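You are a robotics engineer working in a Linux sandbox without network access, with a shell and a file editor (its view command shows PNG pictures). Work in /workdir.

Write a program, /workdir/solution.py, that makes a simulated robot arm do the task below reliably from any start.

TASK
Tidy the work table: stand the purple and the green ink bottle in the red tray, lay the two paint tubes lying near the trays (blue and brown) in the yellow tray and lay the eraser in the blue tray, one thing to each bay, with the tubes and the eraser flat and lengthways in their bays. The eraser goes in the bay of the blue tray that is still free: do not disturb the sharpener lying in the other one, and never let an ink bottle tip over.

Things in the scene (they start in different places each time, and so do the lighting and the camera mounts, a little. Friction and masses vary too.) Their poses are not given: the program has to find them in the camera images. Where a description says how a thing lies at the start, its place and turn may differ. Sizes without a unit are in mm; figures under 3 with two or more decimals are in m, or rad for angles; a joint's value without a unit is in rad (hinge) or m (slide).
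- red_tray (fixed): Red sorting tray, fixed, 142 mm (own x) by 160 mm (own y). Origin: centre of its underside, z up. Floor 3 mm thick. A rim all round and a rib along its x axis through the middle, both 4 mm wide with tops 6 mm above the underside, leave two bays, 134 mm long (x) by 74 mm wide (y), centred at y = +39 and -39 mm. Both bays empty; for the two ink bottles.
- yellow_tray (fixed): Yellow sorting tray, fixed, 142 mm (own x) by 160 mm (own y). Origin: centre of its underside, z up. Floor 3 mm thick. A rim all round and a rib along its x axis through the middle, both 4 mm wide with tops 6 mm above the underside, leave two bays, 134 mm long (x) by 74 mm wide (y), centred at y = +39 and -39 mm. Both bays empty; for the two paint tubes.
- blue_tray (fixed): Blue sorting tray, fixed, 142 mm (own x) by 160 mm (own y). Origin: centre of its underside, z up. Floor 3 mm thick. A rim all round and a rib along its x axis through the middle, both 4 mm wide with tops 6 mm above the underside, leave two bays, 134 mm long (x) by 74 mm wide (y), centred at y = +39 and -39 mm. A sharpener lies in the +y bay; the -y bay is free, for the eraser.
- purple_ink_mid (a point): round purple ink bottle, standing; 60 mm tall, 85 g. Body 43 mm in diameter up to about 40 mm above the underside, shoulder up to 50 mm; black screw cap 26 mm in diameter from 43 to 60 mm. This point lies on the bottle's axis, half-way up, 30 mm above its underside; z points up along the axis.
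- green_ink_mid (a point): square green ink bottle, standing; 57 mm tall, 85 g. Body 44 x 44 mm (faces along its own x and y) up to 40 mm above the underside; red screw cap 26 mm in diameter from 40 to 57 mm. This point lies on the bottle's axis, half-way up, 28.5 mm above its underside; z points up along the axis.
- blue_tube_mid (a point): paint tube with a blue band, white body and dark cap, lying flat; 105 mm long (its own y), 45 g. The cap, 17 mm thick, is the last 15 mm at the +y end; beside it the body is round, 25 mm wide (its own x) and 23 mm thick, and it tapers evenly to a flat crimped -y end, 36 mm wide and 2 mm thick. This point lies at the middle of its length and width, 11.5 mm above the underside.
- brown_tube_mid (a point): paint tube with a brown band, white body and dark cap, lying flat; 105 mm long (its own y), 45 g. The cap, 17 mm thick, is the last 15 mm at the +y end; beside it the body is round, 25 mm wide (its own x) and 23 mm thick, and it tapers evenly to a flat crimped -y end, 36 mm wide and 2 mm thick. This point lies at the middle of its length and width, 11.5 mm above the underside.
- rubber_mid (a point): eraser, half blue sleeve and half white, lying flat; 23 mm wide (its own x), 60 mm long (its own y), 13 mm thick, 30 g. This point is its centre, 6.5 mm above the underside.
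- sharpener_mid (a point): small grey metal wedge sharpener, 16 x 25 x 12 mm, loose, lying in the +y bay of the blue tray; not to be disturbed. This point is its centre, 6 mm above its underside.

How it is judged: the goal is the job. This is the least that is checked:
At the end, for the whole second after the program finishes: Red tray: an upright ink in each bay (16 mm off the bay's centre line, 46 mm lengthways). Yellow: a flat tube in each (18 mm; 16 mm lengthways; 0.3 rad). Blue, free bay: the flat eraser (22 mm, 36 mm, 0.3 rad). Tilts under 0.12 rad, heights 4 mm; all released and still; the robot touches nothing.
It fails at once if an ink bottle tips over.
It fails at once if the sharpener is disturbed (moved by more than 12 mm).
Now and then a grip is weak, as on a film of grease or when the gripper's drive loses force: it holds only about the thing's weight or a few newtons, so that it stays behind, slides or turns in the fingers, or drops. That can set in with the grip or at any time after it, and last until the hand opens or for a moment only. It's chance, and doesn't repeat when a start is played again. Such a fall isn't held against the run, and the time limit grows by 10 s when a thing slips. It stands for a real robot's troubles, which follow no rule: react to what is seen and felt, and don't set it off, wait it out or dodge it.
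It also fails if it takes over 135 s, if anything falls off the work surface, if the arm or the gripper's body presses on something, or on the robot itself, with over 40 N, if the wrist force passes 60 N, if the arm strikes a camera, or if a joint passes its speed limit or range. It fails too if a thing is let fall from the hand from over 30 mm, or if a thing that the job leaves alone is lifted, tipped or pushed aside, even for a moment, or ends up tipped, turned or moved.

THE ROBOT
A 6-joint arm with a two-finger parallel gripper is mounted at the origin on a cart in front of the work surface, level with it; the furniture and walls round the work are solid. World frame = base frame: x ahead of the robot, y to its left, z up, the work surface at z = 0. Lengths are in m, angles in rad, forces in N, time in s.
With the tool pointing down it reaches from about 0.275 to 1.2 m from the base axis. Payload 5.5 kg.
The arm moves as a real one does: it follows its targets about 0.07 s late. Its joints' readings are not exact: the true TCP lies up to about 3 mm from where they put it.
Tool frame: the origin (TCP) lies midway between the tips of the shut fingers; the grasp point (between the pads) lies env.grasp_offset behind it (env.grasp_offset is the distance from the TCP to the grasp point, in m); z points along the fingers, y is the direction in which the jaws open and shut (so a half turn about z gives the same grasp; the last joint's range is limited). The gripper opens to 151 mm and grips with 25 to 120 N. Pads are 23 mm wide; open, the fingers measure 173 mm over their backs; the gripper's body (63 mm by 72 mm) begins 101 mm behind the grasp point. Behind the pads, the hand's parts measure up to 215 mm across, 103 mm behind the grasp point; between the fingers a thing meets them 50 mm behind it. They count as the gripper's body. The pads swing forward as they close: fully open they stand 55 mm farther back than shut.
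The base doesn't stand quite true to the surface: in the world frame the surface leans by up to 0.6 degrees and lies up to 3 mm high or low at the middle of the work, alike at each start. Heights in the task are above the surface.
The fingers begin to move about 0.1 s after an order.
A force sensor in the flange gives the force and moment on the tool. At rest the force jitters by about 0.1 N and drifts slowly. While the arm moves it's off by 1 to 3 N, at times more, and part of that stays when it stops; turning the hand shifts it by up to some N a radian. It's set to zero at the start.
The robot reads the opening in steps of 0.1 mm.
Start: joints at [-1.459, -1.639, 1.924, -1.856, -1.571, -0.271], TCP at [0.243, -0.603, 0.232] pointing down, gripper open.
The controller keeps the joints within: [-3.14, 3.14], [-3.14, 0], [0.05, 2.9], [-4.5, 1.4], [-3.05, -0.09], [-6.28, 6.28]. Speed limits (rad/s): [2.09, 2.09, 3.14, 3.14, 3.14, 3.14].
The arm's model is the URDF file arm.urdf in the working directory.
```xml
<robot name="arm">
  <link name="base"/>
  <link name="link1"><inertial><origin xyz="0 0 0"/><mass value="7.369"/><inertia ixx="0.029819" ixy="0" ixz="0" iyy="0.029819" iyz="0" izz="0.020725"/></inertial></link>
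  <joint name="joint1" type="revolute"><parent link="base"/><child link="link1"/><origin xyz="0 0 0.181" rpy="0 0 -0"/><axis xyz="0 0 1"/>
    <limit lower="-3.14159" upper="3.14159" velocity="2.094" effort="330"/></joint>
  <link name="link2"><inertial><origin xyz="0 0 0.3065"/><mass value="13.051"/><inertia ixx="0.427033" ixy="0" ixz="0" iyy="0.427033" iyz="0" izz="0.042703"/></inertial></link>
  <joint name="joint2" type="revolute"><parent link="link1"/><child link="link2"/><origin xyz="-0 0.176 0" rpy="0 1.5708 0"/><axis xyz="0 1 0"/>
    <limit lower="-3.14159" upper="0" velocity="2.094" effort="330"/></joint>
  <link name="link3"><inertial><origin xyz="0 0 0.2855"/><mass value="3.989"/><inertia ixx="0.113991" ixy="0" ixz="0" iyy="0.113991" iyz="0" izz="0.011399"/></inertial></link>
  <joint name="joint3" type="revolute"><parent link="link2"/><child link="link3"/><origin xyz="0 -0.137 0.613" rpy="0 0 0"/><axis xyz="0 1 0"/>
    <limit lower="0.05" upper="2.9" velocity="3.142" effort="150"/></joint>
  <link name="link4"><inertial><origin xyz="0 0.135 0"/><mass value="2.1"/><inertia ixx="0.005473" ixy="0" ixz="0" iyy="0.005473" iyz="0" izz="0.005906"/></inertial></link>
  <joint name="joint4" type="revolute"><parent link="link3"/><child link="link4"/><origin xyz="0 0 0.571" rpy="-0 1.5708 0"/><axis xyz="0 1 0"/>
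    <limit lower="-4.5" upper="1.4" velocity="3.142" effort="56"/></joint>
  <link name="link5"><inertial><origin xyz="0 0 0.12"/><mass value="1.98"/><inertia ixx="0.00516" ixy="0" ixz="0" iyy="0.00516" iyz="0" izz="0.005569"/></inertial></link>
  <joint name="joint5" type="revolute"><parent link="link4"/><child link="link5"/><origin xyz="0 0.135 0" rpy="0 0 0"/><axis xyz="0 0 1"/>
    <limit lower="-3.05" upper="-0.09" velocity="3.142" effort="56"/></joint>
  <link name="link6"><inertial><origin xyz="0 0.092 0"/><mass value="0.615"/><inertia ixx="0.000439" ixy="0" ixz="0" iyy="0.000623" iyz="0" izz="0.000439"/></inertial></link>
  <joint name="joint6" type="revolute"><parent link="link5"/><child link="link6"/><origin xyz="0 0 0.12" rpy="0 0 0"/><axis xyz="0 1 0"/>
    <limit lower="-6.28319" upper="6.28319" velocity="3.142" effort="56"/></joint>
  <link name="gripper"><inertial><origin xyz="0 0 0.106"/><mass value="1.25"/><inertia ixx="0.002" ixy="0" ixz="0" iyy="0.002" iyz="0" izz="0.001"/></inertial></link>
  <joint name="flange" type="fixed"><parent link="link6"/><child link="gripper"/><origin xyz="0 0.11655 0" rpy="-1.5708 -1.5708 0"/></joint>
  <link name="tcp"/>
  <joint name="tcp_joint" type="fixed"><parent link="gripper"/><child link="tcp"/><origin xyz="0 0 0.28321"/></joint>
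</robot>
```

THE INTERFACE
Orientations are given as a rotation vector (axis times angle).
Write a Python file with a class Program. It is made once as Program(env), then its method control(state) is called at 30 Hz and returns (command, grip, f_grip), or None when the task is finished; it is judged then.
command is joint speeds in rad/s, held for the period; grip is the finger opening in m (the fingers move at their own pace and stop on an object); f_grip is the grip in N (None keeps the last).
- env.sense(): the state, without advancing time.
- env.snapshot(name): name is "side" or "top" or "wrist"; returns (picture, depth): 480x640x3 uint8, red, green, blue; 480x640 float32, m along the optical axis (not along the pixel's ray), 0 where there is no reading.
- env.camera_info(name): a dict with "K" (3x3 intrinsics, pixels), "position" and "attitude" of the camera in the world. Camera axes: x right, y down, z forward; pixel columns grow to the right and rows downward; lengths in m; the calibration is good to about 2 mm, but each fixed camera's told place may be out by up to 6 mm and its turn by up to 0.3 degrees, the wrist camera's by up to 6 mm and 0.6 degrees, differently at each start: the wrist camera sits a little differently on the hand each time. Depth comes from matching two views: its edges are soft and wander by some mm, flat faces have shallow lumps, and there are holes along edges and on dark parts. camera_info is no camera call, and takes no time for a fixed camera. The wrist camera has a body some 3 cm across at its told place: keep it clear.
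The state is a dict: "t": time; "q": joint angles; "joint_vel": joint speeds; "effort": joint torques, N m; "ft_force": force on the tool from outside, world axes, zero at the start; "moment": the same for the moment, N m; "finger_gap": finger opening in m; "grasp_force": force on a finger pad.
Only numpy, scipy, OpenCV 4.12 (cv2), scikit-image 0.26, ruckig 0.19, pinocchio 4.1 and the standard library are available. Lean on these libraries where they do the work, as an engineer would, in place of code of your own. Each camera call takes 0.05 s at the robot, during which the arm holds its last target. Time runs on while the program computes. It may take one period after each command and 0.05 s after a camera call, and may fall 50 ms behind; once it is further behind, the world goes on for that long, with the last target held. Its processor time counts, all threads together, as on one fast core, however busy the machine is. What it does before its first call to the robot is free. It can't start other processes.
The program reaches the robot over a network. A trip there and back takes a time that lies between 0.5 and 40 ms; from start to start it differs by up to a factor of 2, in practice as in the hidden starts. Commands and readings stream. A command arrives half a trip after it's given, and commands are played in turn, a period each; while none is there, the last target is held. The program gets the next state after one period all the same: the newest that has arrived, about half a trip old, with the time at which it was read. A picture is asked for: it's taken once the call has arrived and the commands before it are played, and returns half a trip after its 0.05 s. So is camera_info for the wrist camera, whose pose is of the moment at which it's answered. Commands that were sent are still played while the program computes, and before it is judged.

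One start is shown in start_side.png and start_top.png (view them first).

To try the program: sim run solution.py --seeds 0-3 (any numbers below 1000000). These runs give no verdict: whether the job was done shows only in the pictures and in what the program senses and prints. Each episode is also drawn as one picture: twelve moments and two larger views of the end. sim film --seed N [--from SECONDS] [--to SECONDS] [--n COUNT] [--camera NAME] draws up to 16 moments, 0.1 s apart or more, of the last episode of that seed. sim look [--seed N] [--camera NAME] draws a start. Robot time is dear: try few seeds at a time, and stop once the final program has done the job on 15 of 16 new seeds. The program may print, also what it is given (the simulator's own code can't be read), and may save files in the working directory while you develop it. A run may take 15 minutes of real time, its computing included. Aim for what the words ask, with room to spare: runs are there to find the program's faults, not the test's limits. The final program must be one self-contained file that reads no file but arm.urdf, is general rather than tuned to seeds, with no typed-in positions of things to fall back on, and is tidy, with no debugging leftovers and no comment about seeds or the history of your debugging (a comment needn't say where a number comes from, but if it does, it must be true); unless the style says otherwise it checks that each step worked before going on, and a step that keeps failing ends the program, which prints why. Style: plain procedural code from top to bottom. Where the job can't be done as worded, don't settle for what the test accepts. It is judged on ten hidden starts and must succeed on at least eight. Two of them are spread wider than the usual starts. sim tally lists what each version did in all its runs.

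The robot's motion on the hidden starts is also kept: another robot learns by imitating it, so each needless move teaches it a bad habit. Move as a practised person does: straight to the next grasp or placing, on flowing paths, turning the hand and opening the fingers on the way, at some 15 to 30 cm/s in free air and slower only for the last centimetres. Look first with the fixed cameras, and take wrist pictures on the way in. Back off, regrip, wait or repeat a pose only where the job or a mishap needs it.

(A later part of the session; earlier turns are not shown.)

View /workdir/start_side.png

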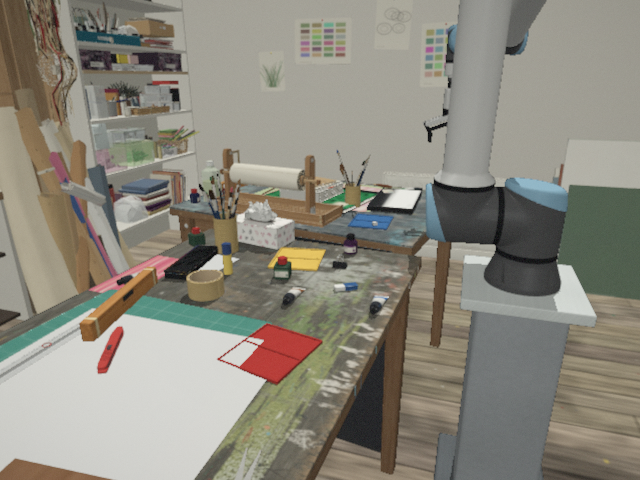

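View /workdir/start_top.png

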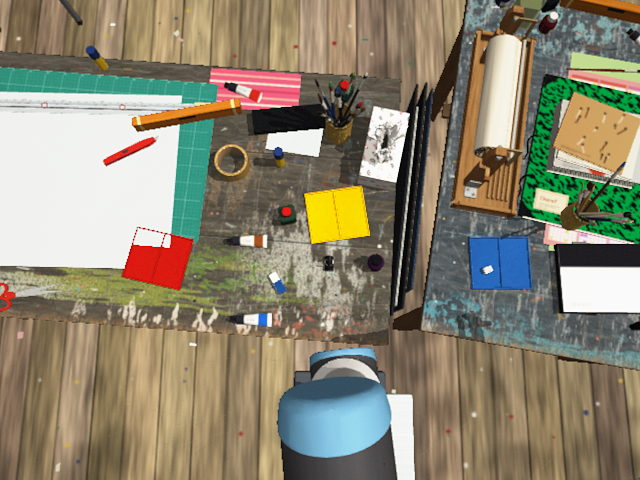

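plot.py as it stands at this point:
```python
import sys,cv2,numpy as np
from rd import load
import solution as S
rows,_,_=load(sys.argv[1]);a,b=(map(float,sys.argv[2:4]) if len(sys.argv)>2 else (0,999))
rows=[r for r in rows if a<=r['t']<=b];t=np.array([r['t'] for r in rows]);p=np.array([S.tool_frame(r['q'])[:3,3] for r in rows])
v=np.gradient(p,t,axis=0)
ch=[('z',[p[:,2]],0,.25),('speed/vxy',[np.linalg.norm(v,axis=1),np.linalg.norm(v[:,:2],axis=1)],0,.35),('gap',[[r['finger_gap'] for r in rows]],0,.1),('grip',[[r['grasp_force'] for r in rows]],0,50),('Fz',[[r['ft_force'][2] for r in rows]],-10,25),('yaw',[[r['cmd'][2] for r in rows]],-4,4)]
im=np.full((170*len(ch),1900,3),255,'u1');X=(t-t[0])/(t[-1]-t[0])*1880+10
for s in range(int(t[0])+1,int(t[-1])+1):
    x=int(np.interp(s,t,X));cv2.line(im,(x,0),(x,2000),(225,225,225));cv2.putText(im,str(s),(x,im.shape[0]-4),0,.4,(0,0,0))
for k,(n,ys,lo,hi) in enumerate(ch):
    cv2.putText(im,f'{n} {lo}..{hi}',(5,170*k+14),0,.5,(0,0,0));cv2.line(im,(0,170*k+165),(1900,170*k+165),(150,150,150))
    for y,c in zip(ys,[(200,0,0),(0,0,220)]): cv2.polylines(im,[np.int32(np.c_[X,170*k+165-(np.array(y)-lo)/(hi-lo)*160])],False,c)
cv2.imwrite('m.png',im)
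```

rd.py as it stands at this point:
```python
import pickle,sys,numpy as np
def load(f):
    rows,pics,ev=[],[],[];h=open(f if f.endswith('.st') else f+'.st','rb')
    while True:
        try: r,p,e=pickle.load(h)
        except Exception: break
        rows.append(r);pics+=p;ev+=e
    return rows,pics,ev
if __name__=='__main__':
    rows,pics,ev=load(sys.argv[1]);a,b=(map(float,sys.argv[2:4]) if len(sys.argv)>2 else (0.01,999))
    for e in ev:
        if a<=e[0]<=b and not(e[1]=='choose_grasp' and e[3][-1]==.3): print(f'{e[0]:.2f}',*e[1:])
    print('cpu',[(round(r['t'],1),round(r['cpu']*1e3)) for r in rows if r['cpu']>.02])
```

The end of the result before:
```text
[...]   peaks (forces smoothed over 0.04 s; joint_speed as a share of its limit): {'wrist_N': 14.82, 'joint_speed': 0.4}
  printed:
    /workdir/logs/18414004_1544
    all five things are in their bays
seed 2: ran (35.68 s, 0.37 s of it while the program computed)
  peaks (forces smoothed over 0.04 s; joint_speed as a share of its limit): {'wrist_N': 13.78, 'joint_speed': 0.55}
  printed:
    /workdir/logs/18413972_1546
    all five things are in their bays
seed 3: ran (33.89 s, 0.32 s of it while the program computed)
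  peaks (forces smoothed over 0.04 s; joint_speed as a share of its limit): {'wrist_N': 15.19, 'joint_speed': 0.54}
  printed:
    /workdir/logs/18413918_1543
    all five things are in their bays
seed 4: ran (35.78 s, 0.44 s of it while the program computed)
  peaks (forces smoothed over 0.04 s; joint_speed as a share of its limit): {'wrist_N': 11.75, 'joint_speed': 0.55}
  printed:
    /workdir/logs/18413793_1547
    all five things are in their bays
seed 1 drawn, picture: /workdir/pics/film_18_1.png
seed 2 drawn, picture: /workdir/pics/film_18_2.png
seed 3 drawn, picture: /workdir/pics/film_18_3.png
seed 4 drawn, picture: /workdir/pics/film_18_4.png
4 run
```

```bash
cd /workdir; wc -l solution.py; grep -o '^def [a-z_]*' solution.py | sort | uniq -d; cat > ends.py <<'E'
import sys,cv2,numpy as np
ims=[cv2.imread(f)[675:] for f in sys.argv[1:]]
ims=[i[:,600:] for i in ims]
while len(ims)%3: ims.append(ims[0]*0)
cv2.imwrite('m2.png',np.vstack([np.hstack(ims[i:i+3]) for i in range(0,len(ims),3)]))
E
python ends.py pics/film_18_*; python plot.py logs/18413972_1546; for f in logs/18414004_1544 logs/18413972_1546; do python rd.py $f | grep -v 'choose_grasp.*0.5)'; done
```

View /workdir/m2.png

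View /workdir/m.png

```text
1041 solution.py
3.22 wrist_map 33 ([0.4149, -0.02, -1.3929], 0.1081, 2)
3.22 likeness 0 ('green ink', [0.4179, -0.0211, 0.296], 0.9014)
3.22 align_scene 0 [0.0018, -0.0048]
3.22 choose_grasp 4 ('green ink', [0.4179, -0.0211, -1.2748], 0.068, 0.05, 3.0)
3.22 underside 0 (-0.0013, -0.0)
4.77 choose_spot 2 [0.621, -0.0387, -1.3623]
6.17 wrist_map 32 ([0.6188, -0.0375, -1.3557], 0.0475, 3)
6.17 bay_floor 0 ([0.6196, -0.0379, 0.2325], 0.0038)
6.17 underside 0 (0.0361, 0.0)
6.17 likeness 0 ('green ink', [0.6187, -0.038, 0.0737], 0.9861)
6.17 underside 0 (0.0361, 0.0)
6.17 choose_spot 4 [0.6195, -0.0374, -1.3383]
7.18 wrist_map 33 ([0.6195, -0.0374, -1.3383], 0.0153, 4)
7.18 likeness 0 ('green ink', [0.6201, -0.0374, 0.1245], 0.9722)
7.18 underside 0 (0.0034, -0.0)
7.18 bay_floor 4 ([0.6196, -0.0379, 0.2325], 0.0038)
7.18 choose_next 40 brown tube
9.23 wrist_map 29 ([0.5994, 0.2627, -0.415], 0.0711, 5)
9.23 likeness 0 ('brown tube', [0.5857, 0.268, 5.911], 0.9654)
9.23 choose_grasp 4 ('brown tube', [0.5969, 0.2636, -0.3722], 0.052, 0.05, 3.0)
9.23 underside 0 (-0.0023, 0.0)
10.53 choose_spot 5 [0.5302, 0.4782, -0.0484]
11.99 wrist_map 46 ([0.5306, 0.4763, -0.0513], 0.0514, 6)
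11.99 bay_floor 4 ([0.5163, 0.4758, 3.098], 0.0002)
11.99 underside 0 (0.0477, -0.0)
11.99 likeness 0 ('brown tube', [0.5182, 0.4774, 6.2319], 0.966)
11.99 underside 4 (0.0477, 0.0)
11.99 choose_spot 4 [0.5287, 0.4753, -0.0436]
12.97 wrist_map 30 ([0.5287, 0.4753, -0.0436], 0.0041, 7)
12.97 likeness 0 ('brown tube', [0.5165, 0.4755, 6.2524], 0.9608)
12.97 underside 0 (-0.0013, 0.0)
12.97 bay_floor 4 ([0.5163, 0.4758, 3.098], 0.0001)
12.97 choose_next 32 blue tube
14.43 wrist_map 27 ([0.4098, 0.3253, -0.6515], 0.0716, 8)
14.43 likeness 0 ('blue tube', [0.4173, 0.3148, 2.4519], 0.9088)
14.43 choose_grasp 0 ('blue tube', [0.4081, 0.3225, -0.6897], 0.052, 0.05, 3.0)
14.43 underside 0 (-0.0041, -0.0)
15.71 choose_spot 2 [0.5009, 0.3984, -0.0436]
16.81 wrist_map 32 ([0.5, 0.3975, -0.0502], 0.0516, 9)
16.81 bay_floor 0 ([0.5117, 0.3984, 3.0884], 0.0001)
16.81 underside 4 (0.0482, -0.0)
16.81 likeness 0 ('blue tube', [0.5114, 0.3965, 3.0941], 0.734)
16.81 underside 0 (0.0484, -0.0)
16.81 choose_spot 0 [0.5004, 0.399, -0.0532]
17.80 wrist_map 31 ([0.5004, 0.399, -0.0532], 0.0035, 10)
17.80 likeness 4 ('blue tube', [0.513, 0.398, 3.0857], 0.5343)
17.80 underside 0 (-0.0011, 0.0)
17.80 bay_floor 0 ([0.5117, 0.3984, 3.0884], 0.0)
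17.80 choose_next 20 purple ink
19.22 wrist_map 29 ([0.4675, 0.2173, -0.001], 0.1088, 11)
19.22 likeness 0 ('purple ink', [0.4623, 0.2161, 0.0], 1.0)
19.22 choose_grasp 4 ('purple ink', [0.4623, 0.2161, 0.0], 0.067, 0.05, 3.0)
19.22 underside 0 (-0.0024, 0.0)
20.63 choose_spot 5 [0.6016, 0.038, -0.8147]
22.03 wrist_map 40 ([0.5999, 0.0402, -0.8038], 0.0477, 12)
22.03 bay_floor 0 ([0.602, 0.0382, 0.2174], 0.0029)
22.03 underside 0 (0.0359, 0.0)
22.03 likeness 0 ('purple ink', [0.6008, 0.0393, -0.8038], 0.997)
22.03 underside 0 (0.0359, 0.0)
22.03 choose_spot 4 [0.6011, 0.0392, -0.8298]
23.05 wrist_map 33 ([0.6011, 0.0392, -0.8298], 0.0149, 13)
23.05 likeness 0 ('purple ink', [0.6006, 0.0383, -0.8298], 0.9826)
23.05 underside 0 (0.0026, 0.0)
23.05 bay_floor 0 ([0.602, 0.0382, 0.2174], 0.003)
23.05 choose_next 12 eraser
24.77 wrist_map 19 ([0.4189, 0.093, -1.6882], 0.0616, 14)
24.77 likeness 0 ('eraser', [0.4178, 0.0937, 4.6084], 0.7902)
24.77 choose_grasp 0 ('eraser', [0.4178, 0.0937, -1.6748], 0.047, 0.0163, 3.0)
24.77 underside 0 (-0.0024, 0.0)
25.89 choose_spot 5 [0.4103, -0.3618, -3.1208]
28.23 wrist_map 29 ([0.4106, -0.3597, -3.1062], 0.0536, 15)
28.23 bay_floor 0 ([0.4138, -0.37, 0.0217], 0.0051)
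28.23 underside 0 (0.051, 0.0)
28.23 likeness 0 ('eraser', [0.41, -0.36, 3.1557], 0.9845)
28.23 underside 0 (0.051, 0.0)
28.23 choose_spot 4 [0.3881, -0.3706, -3.1199]
29.48 wrist_map 37 ([0.3881, -0.3705, -3.1199], 0.0079, 16)
29.48 likeness 0 ('eraser', [0.3879, -0.3706, 3.1713], 1.0)
29.48 underside 0 (0.0045, -0.0)
29.48 bay_floor 0 ([0.4138, -0.37, 0.0217], 0.0051)
cpu [(0.0, 819), (3.2, 45), (6.2, 52), (7.2, 98), (9.2, 41), (12.0, 70), (13.0, 84), (14.4, 39), (16.8, 44), (17.8, 79), (19.2, 37), (22.0, 60), (23.1, 69), (24.8, 27), (28.2, 49), (29.5, 41)]
3.96 wrist_map 30 ([0.4684, 0.1896, -1.9094], 0.0615, 2)
3.96 likeness 0 ('eraser', [0.4611, 0.1922, 4.3916], 0.9679)
3.96 align_scene 0 [-0.0079, 0.0008]
3.96 choose_grasp 4 ('eraser', [0.4611, 0.1922, -1.8916], 0.047, 0.05, 3.0)
3.96 underside 0 (-0.0024, 0.0)
5.17 choose_spot 3 [0.5311, 0.3865, -3.3095]
6.81 wrist_map 42 ([0.5307, 0.3854, 2.983], 0.0509, 3)
6.81 bay_floor 0 ([0.5335, 0.385, 2.9543], 0.0005)
6.81 underside 4 (0.0483, 0.0)
6.81 likeness 0 ('eraser', [0.53, 0.385, 9.2962], 0.9809)
6.81 underside 0 (0.0482, 0.0)
6.81 choose_spot 0 [0.5341, 0.3848, -3.3289]
7.89 wrist_map 37 ([0.5341, 0.3848, 2.9543], 0.0034, 4)
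7.89 likeness 0 ('eraser', [0.5339, 0.385, 2.9383], 1.0)
7.89 underside 0 (0.0001, -0.0)
7.89 bay_floor 0 ([0.5335, 0.385, 2.9543], 0.0005)
7.89 choose_next 48 blue tube
9.86 wrist_map 27 ([0.3357, 0.2758, -1.6309], 0.0711, 5)
9.86 likeness 0 ('blue tube', [0.3364, 0.2855, 4.6457], 0.9412)
9.86 choose_grasp 0 ('blue tube', [0.3356, 0.2735, -1.6375], 0.052, 0.05, 3.0)
9.86 underside 0 (-0.0046, 0.0)
11.05 choose_spot 0 [0.6278, 0.0105, -0.224]
13.05 wrist_map 36 ([0.6255, 0.0125, -0.2367], 0.0514, 6)
13.05 bay_floor 0 ([0.6154, 0.012, 2.9116], 0.0039)
13.05 underside 0 (0.0484, 0.0)
13.05 likeness 0 ('blue tube', [0.6128, 0.0142, 6.0465], 1.0)
13.05 underside 0 (0.0482, 0.0)
13.05 choose_spot 4 [0.6278, 0.0091, -0.2299]
14.03 wrist_map 29 ([0.6278, 0.0091, -0.2299], 0.0072, 7)
14.03 likeness 0 ('blue tube', [0.6152, 0.0114, 6.0652], 0.8905)
14.03 underside 0 (0.0027, 0.0)
14.03 bay_floor 0 ([0.6154, 0.012, 2.9116], 0.0038)
14.03 choose_next 24 purple ink
15.48 wrist_map 38 ([0.5786, 0.1999, -0.261], 0.1105, 8)
15.48 likeness 0 ('purple ink', [0.5748, 0.2058, 0.0], 0.9971)
15.48 choose_grasp 4 ('purple ink', [0.5748, 0.2058, -0.2618], 0.067, 0.05, 3.0)
15.48 underside 0 (-0.0012, 0.0)
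16.93 choose_spot 6 [0.4065, -0.3704, -0.4765]
19.80 wrist_map 39 ([0.4069, -0.3687, -0.4762], 0.0477, 9)
19.80 bay_floor 4 ([0.4072, -0.3707, 2.9358], 0.0055)
19.80 underside 0 (0.036, 0.0)
19.80 likeness 0 ('purple ink', [0.4076, -0.369, -0.2144], 0.996)
19.80 underside 0 (0.036, 0.0)
19.80 choose_spot 8 [0.4066, -0.3704, -0.4676]
20.72 wrist_map 16 ([0.4066, -0.3704, -0.4676], 0.0173, 10)
20.72 likeness 0 ('purple ink', [0.407, -0.3715, -0.2058], 0.9927)
20.72 underside 0 (0.0051, 0.0)
20.72 bay_floor 0 ([0.4072, -0.3707, 2.9358], 0.0054)
20.72 choose_next 12 brown tube
23.01 wrist_map 27 ([0.4457, -0.0112, -1.9088], 0.0716, 11)
23.01 likeness 0 ('brown tube', [0.4429, -0.0198, 1.2686], 0.9252)
23.01 choose_grasp 8 ('brown tube', [0.4465, -0.0084, -1.873], 0.052, 0.05, 3.0)
23.01 underside 0 (-0.0015, -0.0)
24.26 choose_spot 1 [0.6448, 0.0853, -3.3715]
25.99 wrist_map 41 ([0.6427, 0.083, 2.9264], 0.0514, 12)
25.99 bay_floor 0 ([0.6361, 0.0879, 2.9163], 0.0031)
25.99 underside 4 (0.0481, -0.0)
25.99 likeness 0 ('brown tube', [0.6317, 0.0868, 6.0373], 0.9993)
25.99 underside 0 (0.0481, -0.0)
25.99 choose_spot 3 [0.6473, 0.0853, -3.3669]
27.04 wrist_map 36 ([0.6473, 0.0853, 2.9163], 0.0065, 13)
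27.04 likeness 0 ('brown tube', [0.635, 0.0882, -0.2333], 0.9412)
27.04 underside 0 (0.0021, 0.0)
27.04 bay_floor 4 ([0.6361, 0.0879, 2.9163], 0.0032)
27.04 choose_next 8 green ink
28.39 wrist_map 28 ([0.6827, 0.207, 2.7704], 0.1057, 14)
28.39 likeness 0 ('green ink', [0.6853, 0.2059, 1.2634], 0.9714)
28.39 choose_grasp 4 ('green ink', [0.6853, 0.2059, -3.449], 0.068, 0.0494, 3.0)
28.39 underside 0 (-0.0009, -0.0)
29.85 choose_spot 3 [0.4232, -0.2943, -1.7766]
32.55 wrist_map 31 ([0.4241, -0.2924, -1.7842], 0.049, 15)
32.55 bay_floor 4 ([0.4243, -0.2938, 2.9337], 0.0049)
32.55 underside 0 (0.0381, -0.0)
32.55 likeness 0 ('green ink', [0.4241, -0.2909, 2.8855], 0.9718)
32.55 underside 0 (0.0381, 0.0)
32.55 choose_spot 0 [0.424, -0.2952, -1.7787]
33.50 wrist_map 31 ([0.424, -0.2952, -1.7787], 0.016, 16)
33.50 likeness 0 ('green ink', [0.4241, -0.2937, 2.9205], 0.9718)
33.50 underside 0 (0.0045, -0.0)
33.50 bay_floor 0 ([0.4243, -0.2938, 2.9337], 0.0049)
cpu [(0.0, 661), (4.0, 40), (6.8, 62), (7.9, 105), (9.9, 39), (13.1, 57), (14.0, 77), (15.5, 50), (19.8, 55), (20.7, 40), (23.0, 43), (26.0, 65), (27.0, 68), (28.4, 44), (32.5, 47), (33.5, 35)]
```

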